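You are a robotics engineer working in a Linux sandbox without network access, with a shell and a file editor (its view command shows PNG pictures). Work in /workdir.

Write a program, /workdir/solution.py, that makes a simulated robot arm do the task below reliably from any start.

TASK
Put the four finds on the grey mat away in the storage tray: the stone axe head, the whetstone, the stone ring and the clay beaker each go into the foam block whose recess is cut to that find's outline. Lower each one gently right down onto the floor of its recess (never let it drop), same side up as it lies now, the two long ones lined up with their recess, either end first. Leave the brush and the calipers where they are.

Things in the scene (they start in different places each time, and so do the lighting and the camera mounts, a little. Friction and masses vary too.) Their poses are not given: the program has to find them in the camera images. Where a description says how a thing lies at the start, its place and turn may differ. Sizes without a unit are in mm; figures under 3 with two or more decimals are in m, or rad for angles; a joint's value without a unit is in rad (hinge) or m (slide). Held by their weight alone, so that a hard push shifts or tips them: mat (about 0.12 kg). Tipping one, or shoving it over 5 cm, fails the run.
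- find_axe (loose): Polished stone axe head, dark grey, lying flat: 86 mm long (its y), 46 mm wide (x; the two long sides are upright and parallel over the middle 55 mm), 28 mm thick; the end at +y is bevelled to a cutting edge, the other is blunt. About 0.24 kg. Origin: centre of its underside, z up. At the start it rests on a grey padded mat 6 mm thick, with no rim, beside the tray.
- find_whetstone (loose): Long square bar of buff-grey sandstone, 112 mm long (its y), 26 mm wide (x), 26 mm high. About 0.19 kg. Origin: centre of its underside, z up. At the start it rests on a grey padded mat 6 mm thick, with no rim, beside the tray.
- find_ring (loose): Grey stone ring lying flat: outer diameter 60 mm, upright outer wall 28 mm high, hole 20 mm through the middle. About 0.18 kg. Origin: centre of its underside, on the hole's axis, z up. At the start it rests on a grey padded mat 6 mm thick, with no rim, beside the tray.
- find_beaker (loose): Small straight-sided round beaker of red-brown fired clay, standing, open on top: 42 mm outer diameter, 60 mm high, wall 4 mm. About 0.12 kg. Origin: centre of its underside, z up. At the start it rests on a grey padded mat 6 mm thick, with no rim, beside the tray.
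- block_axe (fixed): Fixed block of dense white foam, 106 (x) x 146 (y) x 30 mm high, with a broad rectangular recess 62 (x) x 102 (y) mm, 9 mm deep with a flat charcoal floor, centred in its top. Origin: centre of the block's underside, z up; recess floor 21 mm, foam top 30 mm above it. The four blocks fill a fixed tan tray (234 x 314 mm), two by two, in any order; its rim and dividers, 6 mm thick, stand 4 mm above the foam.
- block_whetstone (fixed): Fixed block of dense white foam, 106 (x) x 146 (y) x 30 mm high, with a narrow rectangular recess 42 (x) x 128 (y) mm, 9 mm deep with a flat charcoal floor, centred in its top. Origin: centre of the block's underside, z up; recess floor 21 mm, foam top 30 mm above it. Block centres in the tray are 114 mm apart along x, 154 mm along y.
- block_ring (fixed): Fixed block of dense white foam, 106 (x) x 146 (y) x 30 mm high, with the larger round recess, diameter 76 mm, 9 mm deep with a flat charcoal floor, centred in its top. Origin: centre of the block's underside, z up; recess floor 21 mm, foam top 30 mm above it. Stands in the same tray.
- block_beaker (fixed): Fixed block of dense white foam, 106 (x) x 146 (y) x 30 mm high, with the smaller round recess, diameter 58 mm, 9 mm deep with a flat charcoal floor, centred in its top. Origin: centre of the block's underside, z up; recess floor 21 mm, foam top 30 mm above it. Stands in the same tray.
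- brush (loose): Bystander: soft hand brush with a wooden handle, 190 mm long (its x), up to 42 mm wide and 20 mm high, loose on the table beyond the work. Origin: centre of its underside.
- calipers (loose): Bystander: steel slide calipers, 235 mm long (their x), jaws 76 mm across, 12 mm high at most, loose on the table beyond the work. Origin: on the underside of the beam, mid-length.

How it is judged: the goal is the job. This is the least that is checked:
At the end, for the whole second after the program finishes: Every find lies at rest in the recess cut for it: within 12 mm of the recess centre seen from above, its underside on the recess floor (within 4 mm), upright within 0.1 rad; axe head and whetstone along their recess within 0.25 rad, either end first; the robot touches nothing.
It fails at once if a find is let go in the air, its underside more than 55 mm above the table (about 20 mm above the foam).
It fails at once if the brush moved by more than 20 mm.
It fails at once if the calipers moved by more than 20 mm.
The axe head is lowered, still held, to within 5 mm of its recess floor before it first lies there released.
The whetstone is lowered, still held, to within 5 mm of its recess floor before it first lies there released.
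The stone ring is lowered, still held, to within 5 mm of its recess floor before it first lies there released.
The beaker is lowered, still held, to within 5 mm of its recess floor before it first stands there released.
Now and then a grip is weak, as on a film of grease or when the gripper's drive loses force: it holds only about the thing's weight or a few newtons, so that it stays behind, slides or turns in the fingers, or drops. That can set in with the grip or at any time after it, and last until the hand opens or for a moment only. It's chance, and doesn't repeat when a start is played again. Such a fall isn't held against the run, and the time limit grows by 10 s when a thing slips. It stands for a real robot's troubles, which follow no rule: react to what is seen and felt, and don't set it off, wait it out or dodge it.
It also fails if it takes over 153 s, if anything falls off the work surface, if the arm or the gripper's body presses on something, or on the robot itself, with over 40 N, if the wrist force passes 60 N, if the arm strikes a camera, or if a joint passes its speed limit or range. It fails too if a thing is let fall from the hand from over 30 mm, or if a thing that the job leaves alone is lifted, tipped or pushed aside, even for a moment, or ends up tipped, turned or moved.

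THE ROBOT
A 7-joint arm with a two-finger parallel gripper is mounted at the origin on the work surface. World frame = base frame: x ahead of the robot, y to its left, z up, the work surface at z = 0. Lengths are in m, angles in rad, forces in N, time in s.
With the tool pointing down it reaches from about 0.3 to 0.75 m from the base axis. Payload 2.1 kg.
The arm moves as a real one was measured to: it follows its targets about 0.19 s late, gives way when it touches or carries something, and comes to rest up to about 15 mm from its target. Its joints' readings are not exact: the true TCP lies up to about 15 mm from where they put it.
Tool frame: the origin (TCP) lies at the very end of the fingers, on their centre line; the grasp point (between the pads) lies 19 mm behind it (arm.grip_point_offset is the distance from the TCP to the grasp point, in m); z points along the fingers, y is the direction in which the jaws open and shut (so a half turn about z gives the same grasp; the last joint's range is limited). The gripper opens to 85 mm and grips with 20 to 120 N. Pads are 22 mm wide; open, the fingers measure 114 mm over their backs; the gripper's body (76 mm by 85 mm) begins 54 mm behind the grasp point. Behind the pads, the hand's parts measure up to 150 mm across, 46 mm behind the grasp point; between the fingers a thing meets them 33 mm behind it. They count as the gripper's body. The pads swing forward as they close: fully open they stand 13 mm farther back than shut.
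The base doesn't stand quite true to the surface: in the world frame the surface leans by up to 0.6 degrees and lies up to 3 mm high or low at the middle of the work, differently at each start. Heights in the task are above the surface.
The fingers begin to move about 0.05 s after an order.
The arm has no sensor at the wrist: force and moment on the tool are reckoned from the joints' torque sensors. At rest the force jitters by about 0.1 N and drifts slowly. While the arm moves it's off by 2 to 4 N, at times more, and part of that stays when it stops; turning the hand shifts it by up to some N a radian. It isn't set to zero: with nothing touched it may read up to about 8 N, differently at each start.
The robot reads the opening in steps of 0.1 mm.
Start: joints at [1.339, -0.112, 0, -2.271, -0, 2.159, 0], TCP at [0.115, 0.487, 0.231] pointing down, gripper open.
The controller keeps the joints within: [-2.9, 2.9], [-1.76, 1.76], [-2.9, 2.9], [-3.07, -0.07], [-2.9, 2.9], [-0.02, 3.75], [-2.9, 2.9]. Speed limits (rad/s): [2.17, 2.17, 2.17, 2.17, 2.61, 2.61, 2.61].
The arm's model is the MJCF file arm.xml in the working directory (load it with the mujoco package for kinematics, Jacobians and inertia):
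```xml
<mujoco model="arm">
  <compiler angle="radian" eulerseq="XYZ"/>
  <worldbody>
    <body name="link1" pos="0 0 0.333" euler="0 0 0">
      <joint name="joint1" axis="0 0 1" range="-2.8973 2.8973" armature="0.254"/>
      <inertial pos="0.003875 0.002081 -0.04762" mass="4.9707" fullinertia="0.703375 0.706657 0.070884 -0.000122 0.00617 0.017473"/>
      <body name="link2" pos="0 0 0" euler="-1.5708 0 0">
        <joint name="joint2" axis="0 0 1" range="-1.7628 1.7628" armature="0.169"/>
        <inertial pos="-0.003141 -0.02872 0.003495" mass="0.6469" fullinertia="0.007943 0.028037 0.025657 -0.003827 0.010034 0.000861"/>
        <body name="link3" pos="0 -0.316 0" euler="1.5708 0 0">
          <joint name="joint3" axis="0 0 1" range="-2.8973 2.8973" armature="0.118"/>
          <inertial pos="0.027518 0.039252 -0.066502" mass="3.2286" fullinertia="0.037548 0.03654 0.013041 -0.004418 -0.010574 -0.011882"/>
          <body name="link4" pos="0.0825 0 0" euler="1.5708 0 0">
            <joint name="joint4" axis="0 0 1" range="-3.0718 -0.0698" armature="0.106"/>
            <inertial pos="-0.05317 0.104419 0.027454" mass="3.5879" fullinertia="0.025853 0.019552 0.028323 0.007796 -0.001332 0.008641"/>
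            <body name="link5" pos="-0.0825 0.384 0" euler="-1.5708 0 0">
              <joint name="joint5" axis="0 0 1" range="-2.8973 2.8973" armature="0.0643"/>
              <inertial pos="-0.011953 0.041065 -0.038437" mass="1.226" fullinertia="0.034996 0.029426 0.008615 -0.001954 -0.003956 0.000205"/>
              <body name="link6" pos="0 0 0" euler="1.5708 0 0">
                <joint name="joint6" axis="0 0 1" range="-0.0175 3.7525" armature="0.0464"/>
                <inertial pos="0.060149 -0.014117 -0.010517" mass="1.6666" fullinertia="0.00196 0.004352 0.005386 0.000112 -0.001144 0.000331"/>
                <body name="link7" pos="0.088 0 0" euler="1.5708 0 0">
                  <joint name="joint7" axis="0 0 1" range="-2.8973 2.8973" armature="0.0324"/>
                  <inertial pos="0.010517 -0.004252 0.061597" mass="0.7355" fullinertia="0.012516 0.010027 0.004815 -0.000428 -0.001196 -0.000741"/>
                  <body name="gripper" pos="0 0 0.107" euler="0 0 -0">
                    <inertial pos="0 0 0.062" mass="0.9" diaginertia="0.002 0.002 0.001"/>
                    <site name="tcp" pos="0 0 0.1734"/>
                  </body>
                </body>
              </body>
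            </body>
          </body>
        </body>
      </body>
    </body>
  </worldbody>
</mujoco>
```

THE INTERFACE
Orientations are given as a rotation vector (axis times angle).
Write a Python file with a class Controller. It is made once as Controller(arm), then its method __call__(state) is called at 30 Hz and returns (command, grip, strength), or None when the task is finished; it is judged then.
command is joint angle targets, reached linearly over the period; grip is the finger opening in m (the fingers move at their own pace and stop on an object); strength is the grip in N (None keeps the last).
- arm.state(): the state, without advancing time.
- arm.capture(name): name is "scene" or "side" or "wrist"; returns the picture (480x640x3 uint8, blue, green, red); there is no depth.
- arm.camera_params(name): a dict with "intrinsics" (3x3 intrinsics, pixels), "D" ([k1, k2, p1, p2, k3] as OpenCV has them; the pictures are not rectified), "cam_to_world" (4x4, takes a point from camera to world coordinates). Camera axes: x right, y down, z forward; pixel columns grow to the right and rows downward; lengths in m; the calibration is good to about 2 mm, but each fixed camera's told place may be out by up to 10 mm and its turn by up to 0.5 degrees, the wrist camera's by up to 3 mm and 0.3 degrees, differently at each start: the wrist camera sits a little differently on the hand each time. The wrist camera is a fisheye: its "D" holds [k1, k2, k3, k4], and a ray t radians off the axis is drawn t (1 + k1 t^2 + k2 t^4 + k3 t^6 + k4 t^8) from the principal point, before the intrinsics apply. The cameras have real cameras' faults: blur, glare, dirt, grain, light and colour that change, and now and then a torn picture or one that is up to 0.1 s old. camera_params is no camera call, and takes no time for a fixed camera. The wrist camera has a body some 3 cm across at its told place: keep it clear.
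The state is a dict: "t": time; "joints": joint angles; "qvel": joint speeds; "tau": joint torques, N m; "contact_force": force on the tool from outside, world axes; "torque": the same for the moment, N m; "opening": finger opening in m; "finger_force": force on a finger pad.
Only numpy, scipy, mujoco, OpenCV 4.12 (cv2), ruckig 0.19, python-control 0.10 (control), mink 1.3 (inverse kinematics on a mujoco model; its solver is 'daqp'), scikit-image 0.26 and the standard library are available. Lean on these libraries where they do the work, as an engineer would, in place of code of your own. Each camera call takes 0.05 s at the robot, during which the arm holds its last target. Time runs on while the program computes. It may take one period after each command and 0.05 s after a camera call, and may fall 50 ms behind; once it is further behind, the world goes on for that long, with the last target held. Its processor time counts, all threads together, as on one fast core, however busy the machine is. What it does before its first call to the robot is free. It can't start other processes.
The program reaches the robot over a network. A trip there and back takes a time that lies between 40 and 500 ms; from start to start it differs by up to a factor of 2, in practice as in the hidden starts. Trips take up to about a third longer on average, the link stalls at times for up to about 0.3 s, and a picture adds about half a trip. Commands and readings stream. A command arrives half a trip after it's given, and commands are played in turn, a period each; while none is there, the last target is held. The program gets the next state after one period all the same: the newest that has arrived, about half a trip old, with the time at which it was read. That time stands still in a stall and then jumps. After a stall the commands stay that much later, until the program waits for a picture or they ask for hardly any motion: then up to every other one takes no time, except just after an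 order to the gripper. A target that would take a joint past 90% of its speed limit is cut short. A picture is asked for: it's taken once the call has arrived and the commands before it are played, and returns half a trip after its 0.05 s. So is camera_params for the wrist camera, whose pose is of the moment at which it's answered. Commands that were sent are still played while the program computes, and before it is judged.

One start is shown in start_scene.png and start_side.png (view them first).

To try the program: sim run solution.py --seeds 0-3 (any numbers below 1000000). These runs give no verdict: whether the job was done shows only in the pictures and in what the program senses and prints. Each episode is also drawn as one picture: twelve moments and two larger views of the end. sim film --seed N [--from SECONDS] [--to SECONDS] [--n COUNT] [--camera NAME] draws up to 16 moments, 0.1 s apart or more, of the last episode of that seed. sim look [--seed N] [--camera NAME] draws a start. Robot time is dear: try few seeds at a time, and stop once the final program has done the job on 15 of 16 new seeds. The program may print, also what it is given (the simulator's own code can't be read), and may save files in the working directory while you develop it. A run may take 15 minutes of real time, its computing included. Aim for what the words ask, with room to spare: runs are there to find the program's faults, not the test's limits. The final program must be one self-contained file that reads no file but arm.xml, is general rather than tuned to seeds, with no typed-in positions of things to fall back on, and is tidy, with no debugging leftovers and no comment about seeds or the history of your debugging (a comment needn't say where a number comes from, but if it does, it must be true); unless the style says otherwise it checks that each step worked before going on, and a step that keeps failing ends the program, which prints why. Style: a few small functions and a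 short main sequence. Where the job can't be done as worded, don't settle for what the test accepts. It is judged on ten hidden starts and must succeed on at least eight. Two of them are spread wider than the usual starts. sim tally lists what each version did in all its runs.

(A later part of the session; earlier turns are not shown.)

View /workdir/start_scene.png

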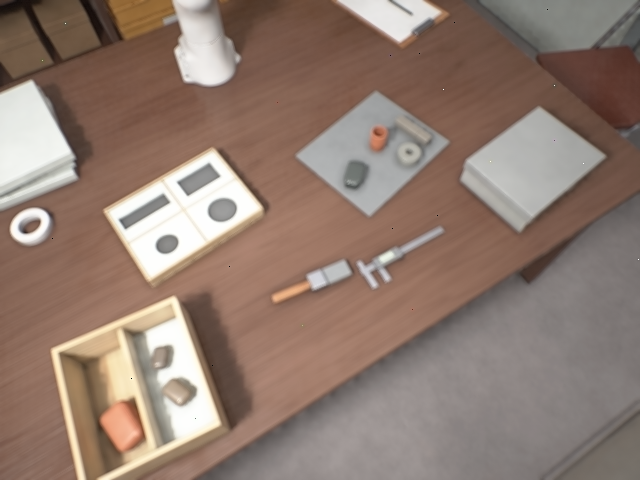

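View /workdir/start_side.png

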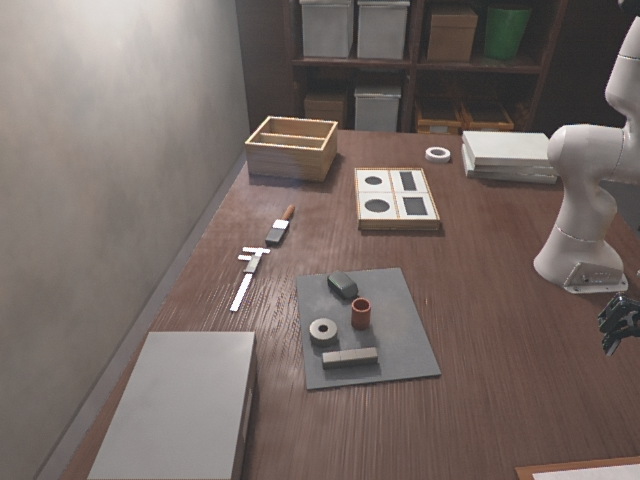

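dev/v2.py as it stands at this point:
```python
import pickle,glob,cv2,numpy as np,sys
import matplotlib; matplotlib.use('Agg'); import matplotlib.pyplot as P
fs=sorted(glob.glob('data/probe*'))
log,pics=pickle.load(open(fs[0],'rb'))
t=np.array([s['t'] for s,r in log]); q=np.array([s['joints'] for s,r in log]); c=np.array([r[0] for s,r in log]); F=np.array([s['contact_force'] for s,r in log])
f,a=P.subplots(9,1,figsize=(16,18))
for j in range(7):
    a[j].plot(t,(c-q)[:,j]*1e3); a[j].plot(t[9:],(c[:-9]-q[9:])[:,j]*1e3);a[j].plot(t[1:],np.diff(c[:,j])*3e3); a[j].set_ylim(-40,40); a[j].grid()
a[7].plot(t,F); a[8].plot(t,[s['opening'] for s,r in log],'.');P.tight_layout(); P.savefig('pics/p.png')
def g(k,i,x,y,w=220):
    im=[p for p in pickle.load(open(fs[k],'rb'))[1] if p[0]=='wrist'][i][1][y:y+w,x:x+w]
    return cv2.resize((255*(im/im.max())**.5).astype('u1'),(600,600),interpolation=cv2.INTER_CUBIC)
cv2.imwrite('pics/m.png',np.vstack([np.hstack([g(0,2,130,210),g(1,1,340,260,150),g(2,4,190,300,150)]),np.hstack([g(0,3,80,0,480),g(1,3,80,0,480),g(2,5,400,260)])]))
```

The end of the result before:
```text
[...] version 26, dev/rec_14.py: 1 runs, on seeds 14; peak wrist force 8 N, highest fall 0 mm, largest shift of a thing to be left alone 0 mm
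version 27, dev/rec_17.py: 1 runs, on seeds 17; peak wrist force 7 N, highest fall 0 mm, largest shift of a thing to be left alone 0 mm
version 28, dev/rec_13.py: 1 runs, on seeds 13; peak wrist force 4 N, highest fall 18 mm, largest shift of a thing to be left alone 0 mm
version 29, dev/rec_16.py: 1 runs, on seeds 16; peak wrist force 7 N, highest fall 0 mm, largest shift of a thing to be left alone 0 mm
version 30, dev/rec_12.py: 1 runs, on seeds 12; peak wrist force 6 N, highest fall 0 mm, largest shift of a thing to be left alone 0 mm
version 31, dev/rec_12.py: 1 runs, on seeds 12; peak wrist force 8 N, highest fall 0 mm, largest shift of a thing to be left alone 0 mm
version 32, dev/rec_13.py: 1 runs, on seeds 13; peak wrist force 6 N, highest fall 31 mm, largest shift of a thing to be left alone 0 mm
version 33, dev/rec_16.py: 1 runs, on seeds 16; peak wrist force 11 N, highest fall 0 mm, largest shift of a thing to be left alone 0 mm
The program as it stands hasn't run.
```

```bash
cd /workdir && md5sum solution.py && time sim run solution.py --seeds 100-103
```

```text
0511978a21854f82b2bbe194c080ceaa  solution.py
seed 100: ran (90.61 s, 4.45 s of it while the program computed)
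  peaks (forces smoothed over 0.04 s; joint_speed as a share of its limit): {'wrist_N': 8.29, 'joint_speed': 0.7}
  printed:
    All four finds are in their recesses.
seed 101: ran (91.32 s, 4.61 s of it while the program computed)
  peaks (forces smoothed over 0.04 s; joint_speed as a share of its limit): {'wrist_N': 8.25, 'joint_speed': 0.62}
  printed:
    All four finds are in their recesses.
seed 102: ran (100.94 s, 4.56 s of it while the program computed)
  peaks (forces smoothed over 0.04 s; joint_speed as a share of its limit): {'wrist_N': 7.23, 'joint_speed': 0.65}
  printed:
    60.1 s, axe: the grip gave way
    All four finds are in their recesses.
seed 103: ran (102.62 s, 4.79 s of it while the program computed)
  peaks (forces smoothed over 0.04 s; joint_speed as a share of its limit): {'wrist_N': 9.05, 'joint_speed': 0.72}
  printed:
    60.4 s, axe: the grip is too weak to lift it
    All four finds are in their recesses.
seed 100 drawn, picture: /workdir/pics/film_58_100.png
seed 101 drawn, picture: /workdir/pics/film_58_101.png
seed 102 drawn, picture: /workdir/pics/film_58_102.png
seed 103 drawn, picture: /workdir/pics/film_58_103.png
4 run

real	2m49.851s
user	0m0.036s
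sys	0m0.009s
```

View /workdir/pics/film_58_100.png

View /workdir/pics/film_58_102.png

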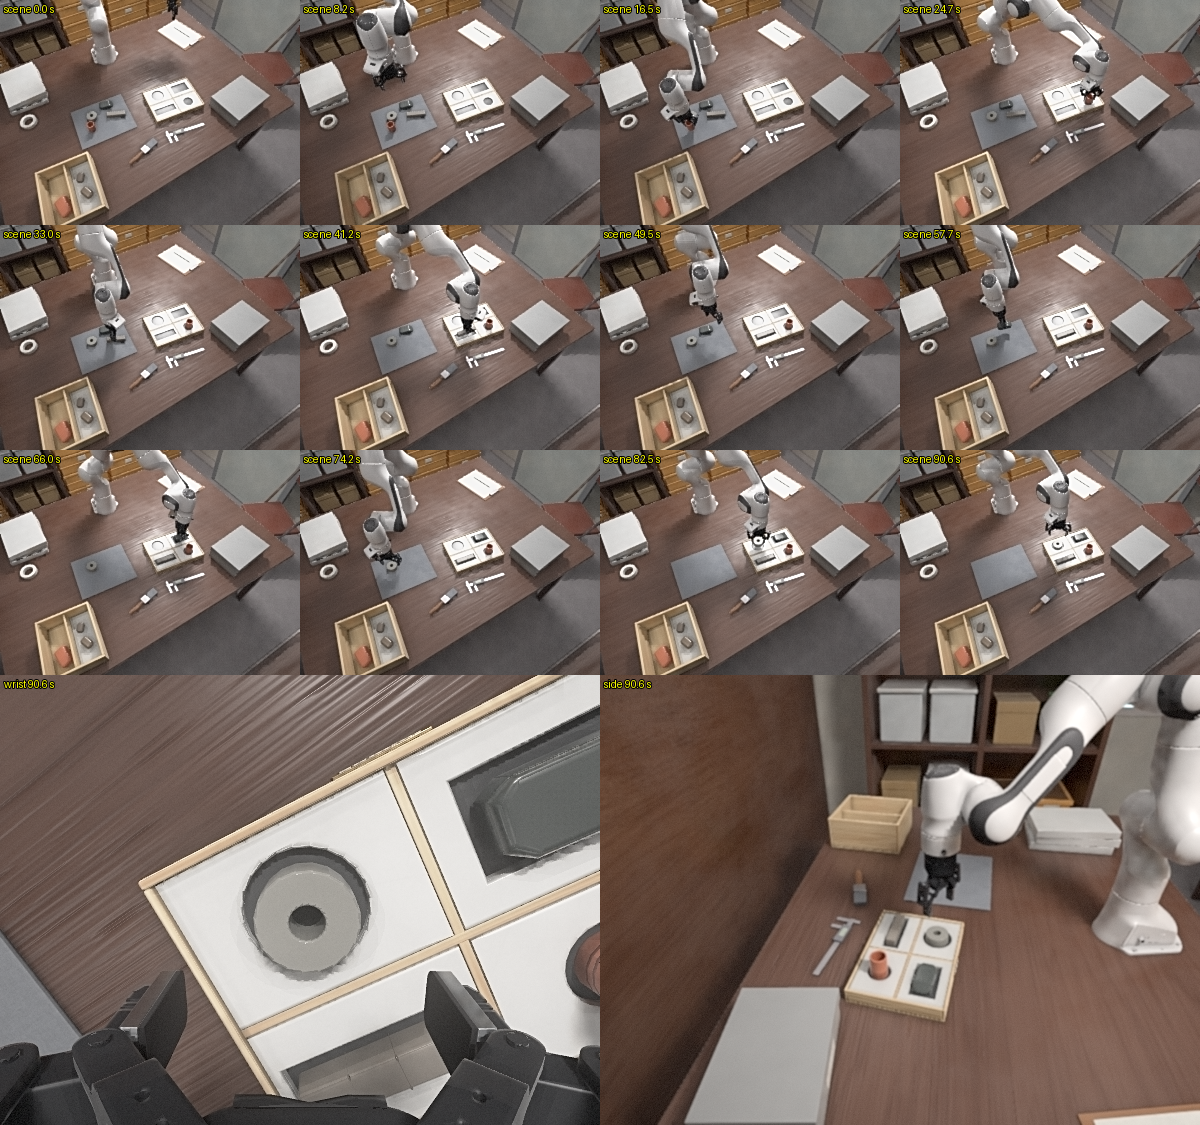

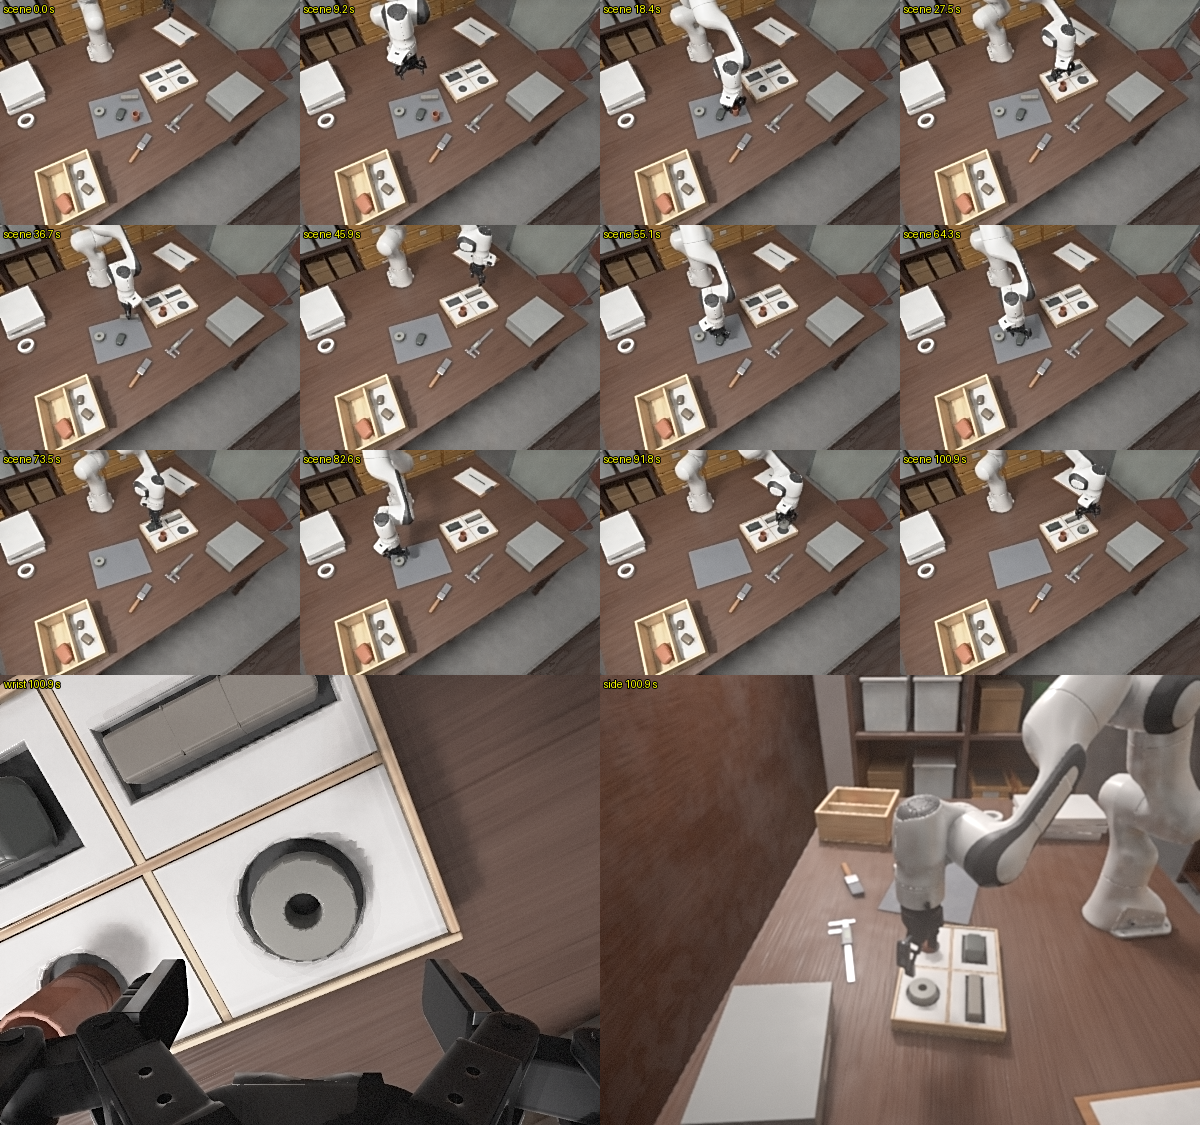

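```bash
cd /workdir && sim run solution.py --seeds 104-107
```

```text
seed 104: ran (90.35 s, 4.62 s of it while the program computed)
  peaks (forces smoothed over 0.04 s; joint_speed as a share of its limit): {'wrist_N': 6.42, 'joint_speed': 0.68}
  printed:
    All four finds are in their recesses.
seed 105: ran (91.27 s, 4.14 s of it while the program computed)
  peaks (forces smoothed over 0.04 s; joint_speed as a share of its limit): {'wrist_N': 6.0, 'joint_speed': 0.7}
  printed:
    All four finds are in their recesses.
seed 106: ran (98.81 s, 4.84 s of it while the program computed)
  peaks (forces smoothed over 0.04 s; joint_speed as a share of its limit): {'wrist_N': 6.07, 'joint_speed': 0.63}
  printed:
    61.3 s, axe: the grip is too weak to lift it
    All four finds are in their recesses.
seed 107: ran (99.81 s, 4.79 s of it while the program computed)
  peaks (forces smoothed over 0.04 s; joint_speed as a share of its limit): {'wrist_N': 6.25, 'joint_speed': 0.38}
  printed:
    59.1 s, axe: the grip is too weak to lift it
    All four finds are in their recesses.
seed 104 drawn, picture: /workdir/pics/film_62_104.png
seed 105 drawn, picture: /workdir/pics/film_62_105.png
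seed 106 drawn, picture: /workdir/pics/film_62_106.png
seed 107 drawn, picture: /workdir/pics/film_62_107.png
4 run
```

```bash
cd /workdir && grep -h -E "too weak|gave way|slipped" data/out_*.txt; cat dev/tr.py; sed -n 1,60p dev/hook.py; ls data/*.pk data/old | tr '\n' ' '
```

```bash
cd /workdir && cat > dev/ends.py <<'E'
import sys,glob,cv2,numpy as np
ims=[]
for s in sys.argv[1:]:
    f=sorted(glob.glob(f'pics/film_*_{s}.png'),key=lambda p:int(p.split('_')[1]))[-1]
    im=cv2.imread(f)[675:].copy(); cv2.putText(im,s,(10,60),0,1.3,(0,0,255),3); ims.append(cv2.resize(im,None,fx=.8,fy=.8,interpolation=cv2.INTER_AREA))
if len(ims)%2: ims.append(ims[0]*0)
cv2.imwrite('pics/m.png',np.vstack([np.hstack(ims[i:i+2]) for i in range(0,len(ims),2)]))
E
python dev/ends.py 101 103 104 105 106 107
```

View /workdir/pics/m.png

```text
    23.8 s, beaker: the grip gave way
    80.5 s, axe: the grip gave way
    37.8 s, whetstone: the grip is too weak to lift it
    77.0 s, whetstone: the grip is too weak to lift it
    21.8 s, beaker: it slipped out of the fingers
    102.0 s, ring: it slipped out of the fingers
    62.0 s, axe: the grip is too weak to lift it
    94.8 s, ring: the grip is too weak to lift it
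    92.7 s, ring: the grip is too weak to lift it
    102.4 s, ring: the grip gave way
    40.7 s, whetstone: the grip gave way
    38.0 s, axe: the grip is too weak to lift it
    56.4 s, ring: it slipped out of the fingers
    47.6 s, whetstone: the grip is too weak to lift it
    44.4 s, whetstone: it slipped out of the fingers
    80.6 s, axe: it slipped out of the fingers
    118.4 s, ring: it slipped out of the fingers
import sys,pickle; sys.path.insert(0,'.')
from solution import *
import matplotlib; matplotlib.use('Agg'); import matplotlib.pyplot as P
R=pickle.load(open(f'data/run_{sys.argv[1]}.pk','rb')); a0,a1=map(float,sys.argv[2:4])
L=[l for l in R['log'] if a0<=l[0]['t']<=a1]; t=np.array([l[0]['t'] for l in L])
E=np.array([step_between(l[1],l[2]) for l in L])*1e3; T=np.array([l[3] for l in L])*1e3
f,a=P.subplots(7,1,figsize=(19,17),sharex=True)
a[0].plot(t,E[:,:3]);a[0].set_ylim(-12,12);a[1].plot(t,E[:,3:]);a[1].set_ylim(-40,40);a[2].plot(t,T[:,:3]);a[2].plot(t,T[:,3:]/3,':')
a[3].plot(t,[l[0]['contact_force'] for l in L]);a[4].plot(t,[(l[1][2,3]*1e3,l[2][2,3]*1e3) for l in L]);a[5].plot(t,[(l[0]['opening']*1e3,l[0]['finger_force']) for l in L]);a[6].plot(t,[l[0]['torque'] for l in L])
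for i in range(len(L)):
    if i==0 or L[i][5]!=L[i-1][5]:
        for x in a: x.axvline(t[i],c='k')
        a[0].text(t[i],10,str(L[i][5]))
for x in a: x.grid()
P.tight_layout();P.savefig('pics/p.png')

# ======== development recorder
import pickle as _pk
np.set_printoptions(precision=1,suppress=True,linewidth=170)
_R={'pics':[],'log':[]}
_C=Controller; _ctl=[None]
def _f(T): return np.r_[T[:3,3]*1e3, T[:2,2]*1e3, np.degrees(yaw_of(T))]
_vi=View.__init__
def _vinit(s,p,c):
    _vi(s,p,c); C=_ctl[0]; r=C.robot; sc=C.scene; s.id=len(_R['pics']); _R['pics'].append(dict(im=cv2.imencode('.png',np.uint16(np.rint(p*60.)))[1],cam=c,hand=r.hand(),st=r.state,phase=_R.get('phase'),fits=[],tray=sc and sc.tray,mat=sc and sc.mat,order=sc and sc.order,places=sc and dict(sc.places),in_hand=C.in_hand))
View.__init__=_vinit
_id=Scene.identify
def _identify(s,view,name,*a,**k):
    _id(s,view,name,*a,**k); at=s.places[name]; _R['pics'][view.id]['fits'].append((name,at)); ph=_R['phase'][0]
    if ph=='verify': print('    IN RECESS',name,_f(relative(s.recess(name),at)),'sup %.2f'%support(view,FINDS[name].model,at))
    elif _VERB or ph=='relocate': print('    id',name,_f(at),'sup %.2f tint %.2f'%(support(view,FINDS[name].model,at),tint(view,name,at,s.grey(view))))
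Scene.identify=_identify
_mt=Scene.measure_tray
def _m(s,view,*a):
    _mt(s,view,*a); _R['pics'][view.id]['fits'].append(('tray',s.tray))
Scene.measure_tray=_m
_lo=Robot.advance
def _lower(s,*a,**k):
    r=yield from _lo(s,*a,**k); c=_ctl[0]
    if _R['phase'][0]=='place': print('    touch',_R['phase'][1],r,_f(relative(c.scene.recess(_R['phase'][1]),s.hand()@c.in_hand))[:5],'inhand',_f(c.in_hand)[:3])
    return r
Robot.advance=_lower
class Controller(_C):
    def __init__(s,arm):
        _ctl[0]=s; super().__init__(arm); s.m0=s.robot.mount.copy()
    def save(s): _pk.dump(_R,open(f'data/run_{_SEED}.pk','wb'))
    def __call__(s,st):
        try: r=super().__call__(st)
        except Exception: s.save(); raise
        if r is not None: _R['log'].append((st,s.robot.hand(),s.robot.target,s.robot.trim.copy(),r[1],_R.get('phase')))
        else: print('mount',(s.robot.mount-s.m0)[:3,3]*1e3)
        if r is None or len(_R['log'])%450==0: s.save()
        return r
def _wrap(n):
    f=getattr(_C,n)
    def g(s,*a):
        _R['phase']=(n,a[0] if a else None)
        if _VERB: print('%.1f'%s.robot.state['t'],*_R['phase'],'open %.1f ff %.0f'%(s.robot.state['opening']*1e3,s.robot.state['finger_force']))
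        return (yield from f(s,*a))
    setattr(Controller,n,g)
for _n in ('survey','aim','pick','carry','place','verify','recover','relocate','stand_up'):
    if hasattr(_C,_n): _wrap(_n)
data/probe_1799188226_766.pk data/probe_1799188261_123.pk data/probe_1799188262_830.pk data/run_0.pk data/run_1.pk data/run_10.pk data/run_11.pk data/run_12.pk data/run_13.pk data/run_14.pk data/run_15.pk data/run_16.pk data/run_17.pk data/run_2.pk data/run_3.pk data/run_4.pk data/run_5.pk data/run_6.pk data/run_7.pk data/run_8.pk data/run_9.pk data/s00.pk data/s01.pk data/s02.pk data/s03.pk data/s04.pk data/s05.pk data/s06.pk data/s07.pk data/s08.pk data/s09.pk data/s10.pk data/s11.pk data/s12.pk data/s13.pk data/s14.pk data/s15.pk data/s16.pk data/s17.pk data/s18.pk data/s19.pk  data/old: a0.pk a0.pk.txt a1.pk a1.pk.txt a5.pk a5.pk.txt a6.pk a6.pk.txt b2.pk b2.pk.txt b3.pk b3.pk.txt b5.pk b5.pk.txt c1.pk c1.pk.txt c11.pk c11.pk.txt c2.pk c2.pk.txt c4.pk c4.pk.txt c7.pk c7.pk.txt c8.pk c8.pk.txt d10.pk d12.pk d9.pk e10.pk e11.pk e12.pk e14.pk e15.pk e17.pk
```

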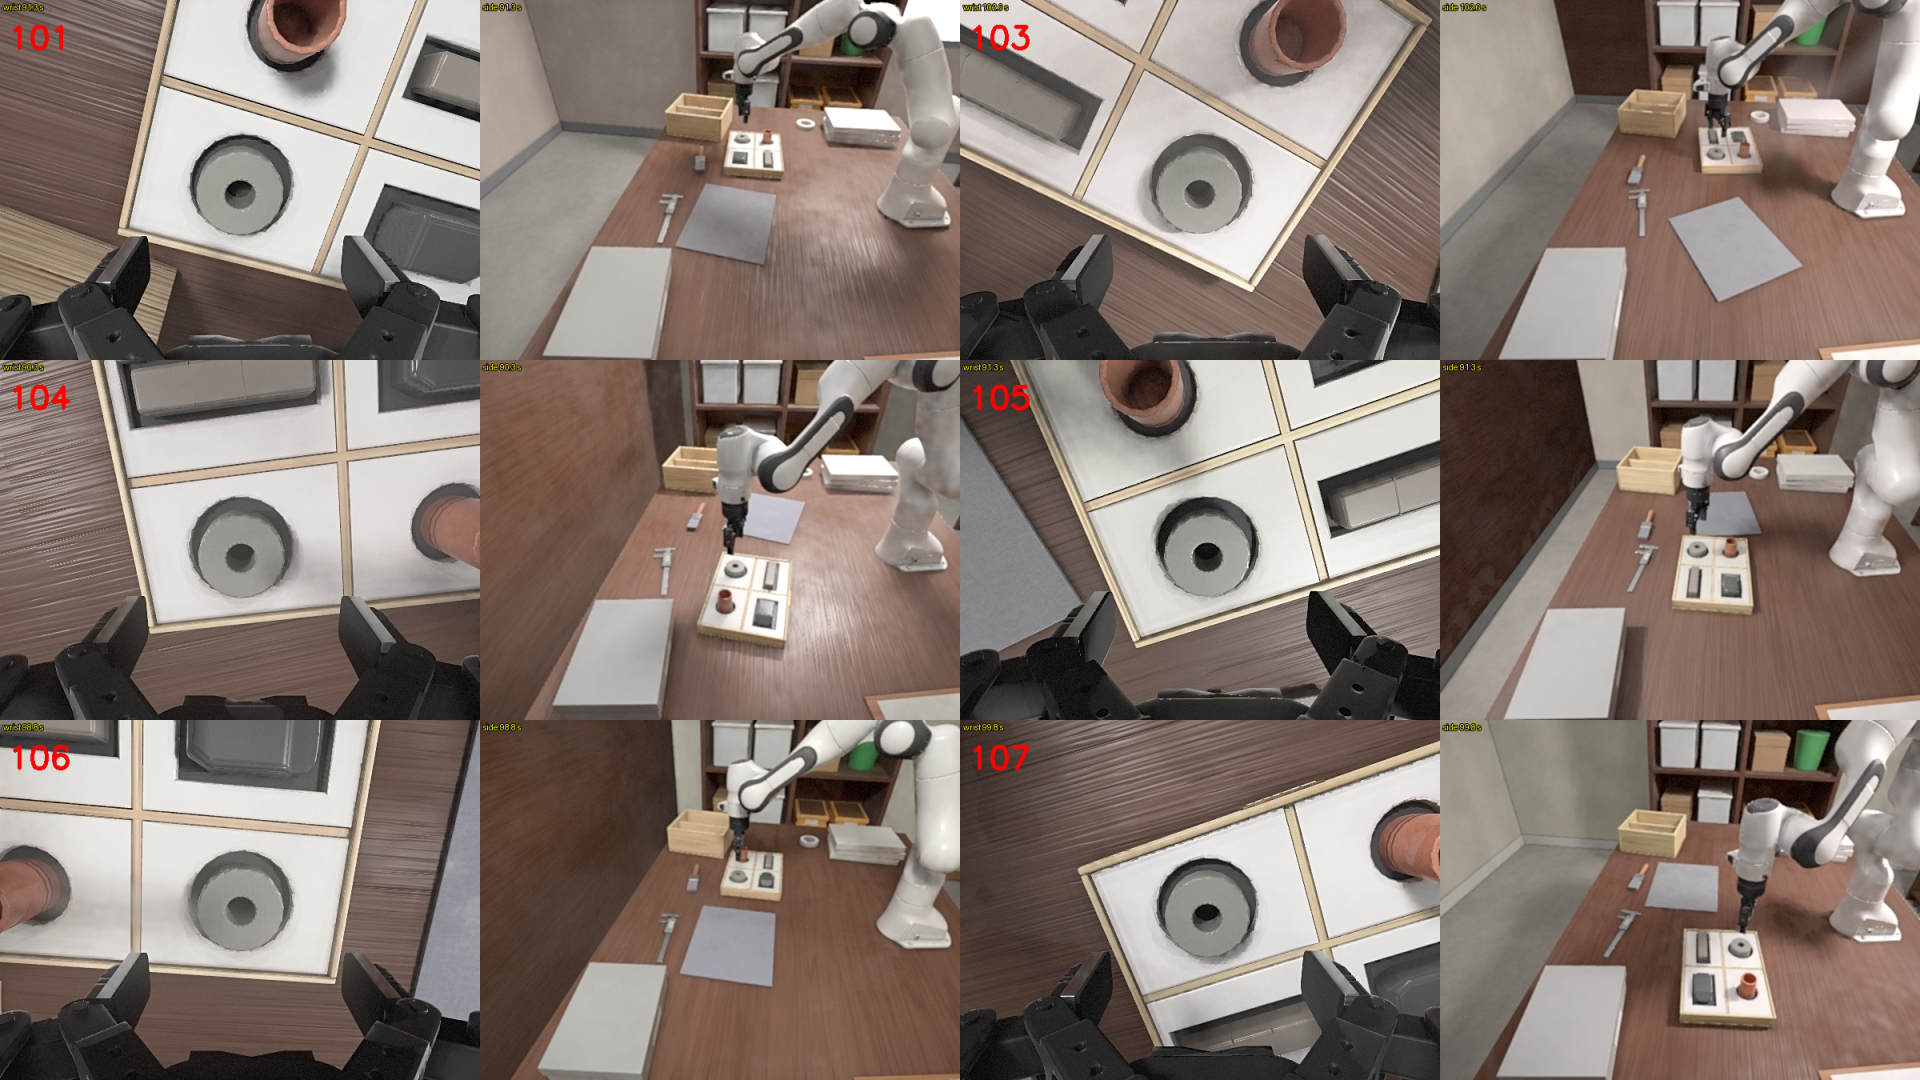

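```bash
cd /workdir && cat > dev/ff.py <<'E'
import pickle,sys,numpy as np
for s in (10,11,12,13,14,15,16,17):
    L=pickle.load(open(f'data/run_{s}.pk','rb'))['log']
    for i in range(1,len(L)):
        if L[i-1][5] and L[i-1][5][0]=='pick' and L[i][5]!=L[i-1][5]:
            if L[i-1][5][1]=='axe' or L[i][5][0]=='recover':
                print(s,L[i-1][5][1],L[i][5][0],[round(l[0]['finger_force']) for l in L[i-12:i+1]],'|',[round(l[0]['finger_force']) for l in L[i+1:i+12]],round(L[i][0]['opening']*1e3,1))
E
python dev/ff.py
```

```bash
cd /workdir && sim run solution.py --seeds 108-111
```

```text
10 axe carry [54, 55, 55, 55, 55, 55, 55, 55, 55, 55, 55, 55, 55] | [55, 55, 55, 55, 55, 55, 55, 54, 54, 54, 54] 44.7
11 whetstone recover [13, 52, 52, 52, 52, 52, 52, 52, 40, 15, 11, 10, 10] | [9, 9, 9, 9, 9, 9, 9, 9, 9, 9, 9] 25.7
11 whetstone recover [52, 51, 51, 51, 51, 51, 51, 19, 10, 8, 8, 8, 8] | [8, 8, 8, 8, 8, 8, 8, 8, 8, 8, 8] 25.8
11 whetstone recover [0, 0, 0, 0, 0, 0, 0, 0, 0, 0, 0, 0, 0] | [0, 0, 0, 0, 0, 0, 0, 0, 0, 0, 0] 12.0
12 axe carry [53, 53, 53, 53, 53, 53, 53, 53, 53, 53, 53, 53, 53] | [53, 53, 53, 53, 53, 53, 53, 53, 53, 53, 53] 44.6
13 axe carry [44, 54, 54, 54, 54, 54, 54, 54, 54, 54, 54, 54, 54] | [54, 54, 54, 54, 54, 54, 54, 54, 54, 54, 54] 44.7
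14 axe recover [0, 31, 54, 53, 54, 54, 54, 54, 54, 31, 27, 26, 25] | [25, 25, 25, 25, 25, 25, 25, 25, 25, 25, 25] 45.3
14 axe carry [0, 31, 53, 53, 54, 54, 54, 54, 54, 54, 54, 54, 54] | [54, 54, 54, 54, 54, 54, 54, 54, 53, 53, 53] 44.6
14 ring recover [44, 54, 54, 54, 54, 42, 42, 42, 7, 4, 4, 3, 3] | [3, 3, 3, 3, 3, 3, 3, 3, 3, 3, 3] 58.3
15 axe carry [0, 39, 53, 54, 54, 54, 54, 54, 54, 54, 54, 54, 54] | [54, 54, 54, 54, 54, 54, 54, 54, 54, 54, 54] 44.6
16 axe carry [0, 39, 54, 54, 54, 54, 54, 54, 54, 54, 54, 54, 54] | [54, 54, 54, 54, 54, 54, 54, 54, 54, 54, 54] 44.7
16 ring recover [54, 54, 54, 54, 21, 9, 7, 8, 12, 13, 14, 14, 14] | [14, 14, 14, 14, 14, 14, 14, 14, 14, 14, 14] 58.1
17 axe carry [38, 55, 55, 55, 55, 55, 55, 55, 55, 55, 55, 55, 55] | [55, 55, 55, 55, 55, 55, 55, 54, 54, 54, 54] 44.6
```

```text
seed 108: ran (93.48 s, 4.63 s of it while the program computed)
  peaks (forces smoothed over 0.04 s; joint_speed as a share of its limit): {'wrist_N': 6.76, 'joint_speed': 0.67}
  printed:
    All four finds are in their recesses.
seed 109: ran (94.75 s, 5.62 s of it while the program computed)
  peaks (forces smoothed over 0.04 s; joint_speed as a share of its limit): {'wrist_N': 6.57, 'joint_speed': 0.56}
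  printed:
    All four finds are in their recesses.
seed 110: ran (106.65 s, 4.57 s of it while the program computed)
  peaks (forces smoothed over 0.04 s; joint_speed as a share of its limit): {'wrist_N': 7.75, 'joint_speed': 0.67}
  printed:
    85.0 s, ring: the grip gave way
    All four finds are in their recesses.
seed 111: ran (94.15 s, 4.92 s of it while the program computed)
  peaks (forces smoothed over 0.04 s; joint_speed as a share of its limit): {'wrist_N': 8.56, 'joint_speed': 0.75}
  printed:
    All four finds are in their recesses.
seed 108 drawn, picture: /workdir/pics/film_66_108.png
seed 109 drawn, picture: /workdir/pics/film_66_109.png
seed 110 drawn, picture: /workdir/pics/film_66_110.png
seed 111 drawn, picture: /workdir/pics/film_66_111.png
4 run
```

```bash
cd /workdir && sim run solution.py --seeds 112-115; python dev/ends.py 108 109 110 111 112 113 114 115; sim tally | tail -3; md5sum solution.py
```

View /workdir/pics/m.png

```text
seed 112: ran (95.63 s, 5.08 s of it while the program computed)
  peaks (forces smoothed over 0.04 s; joint_speed as a share of its limit): {'wrist_N': 6.93, 'joint_speed': 0.63}
  printed:
    All four finds are in their recesses.
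seed 113: ran (89.69 s, 4.67 s of it while the program computed)
  peaks (forces smoothed over 0.04 s; joint_speed as a share of its limit): {'wrist_N': 6.61, 'joint_speed': 0.39}
  printed:
    All four finds are in their recesses.
seed 114: ran (90.25 s, 4.8 s of it while the program computed)
  peaks (forces smoothed over 0.04 s; joint_speed as a share of its limit): {'wrist_N': 8.84, 'joint_speed': 0.69}
  printed:
    All four finds are in their recesses.
seed 115: ran (112.14 s, 4.63 s of it while the program computed)
  peaks (forces smoothed over 0.04 s; joint_speed as a share of its limit): {'wrist_N': 9.34, 'joint_speed': 0.68}
  printed:
    41.7 s, whetstone: the grip gave way
    92.6 s, ring: the grip gave way
    All four finds are in their recesses.
seed 112 drawn, picture: /workdir/pics/film_70_112.png
seed 113 drawn, picture: /workdir/pics/film_70_113.png
seed 114 drawn, picture: /workdir/pics/film_70_114.png
seed 115 drawn, picture: /workdir/pics/film_70_115.png
4 run
version 32, dev/rec_13.py: 1 runs, on seeds 13; peak wrist force 6 N, highest fall 31 mm, largest shift of a thing to be left alone 0 mm
version 33, dev/rec_16.py: 1 runs, on seeds 16; peak wrist force 11 N, highest fall 0 mm, largest shift of a thing to be left alone 0 mm
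version 34, solution.py as it stands: 16 runs, on seeds 100-115; peak wrist force 9 N, highest fall 0 mm, largest shift of a thing to be left alone 0 mm
0511978a21854f82b2bbe194c080ceaa  solution.py
```

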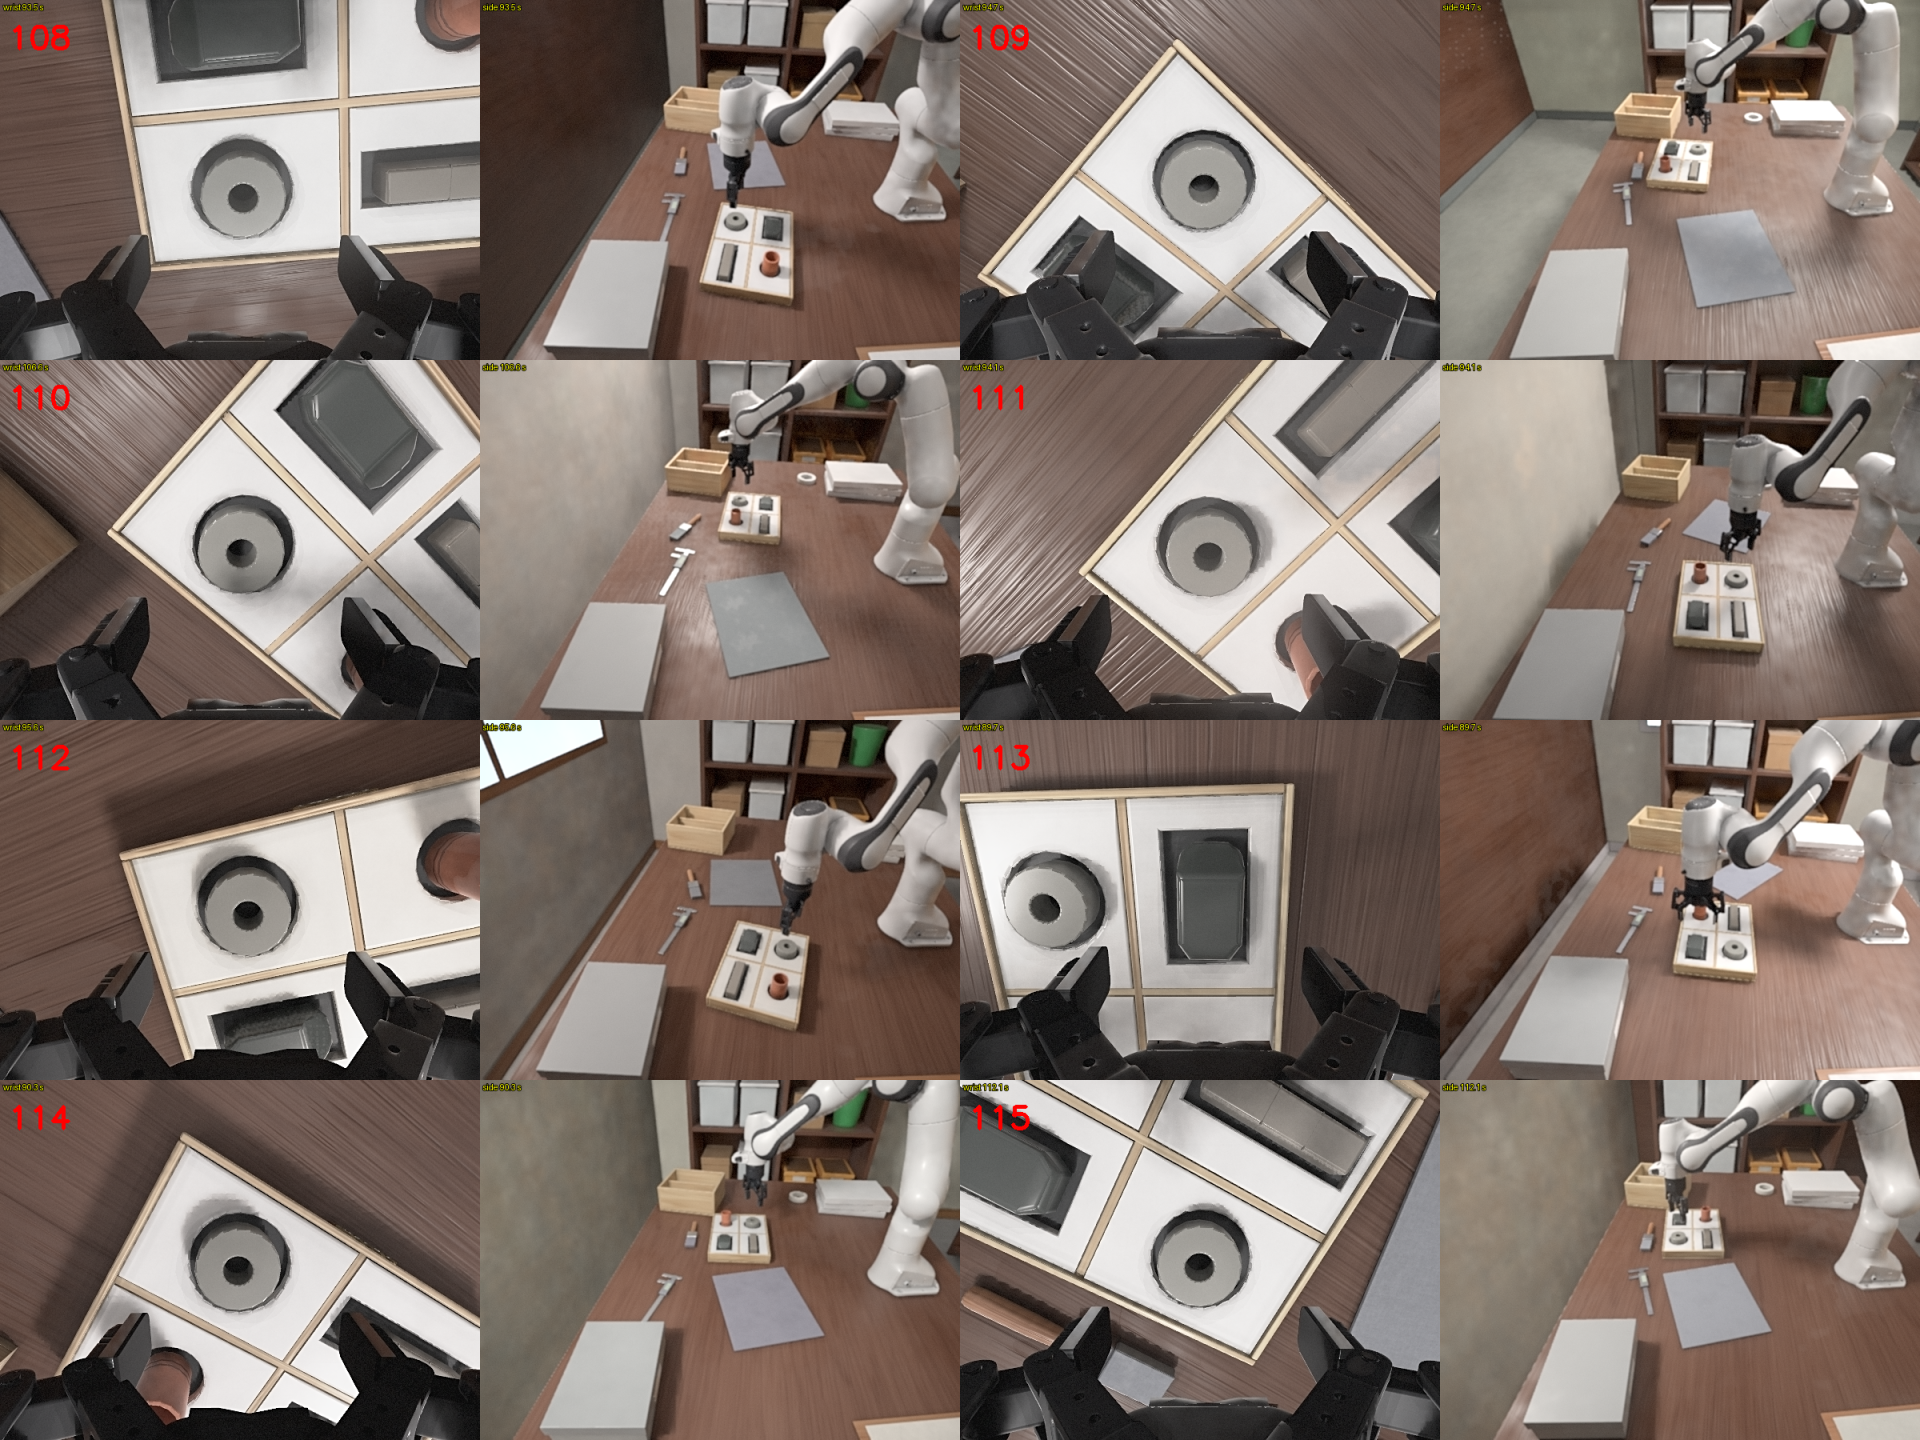

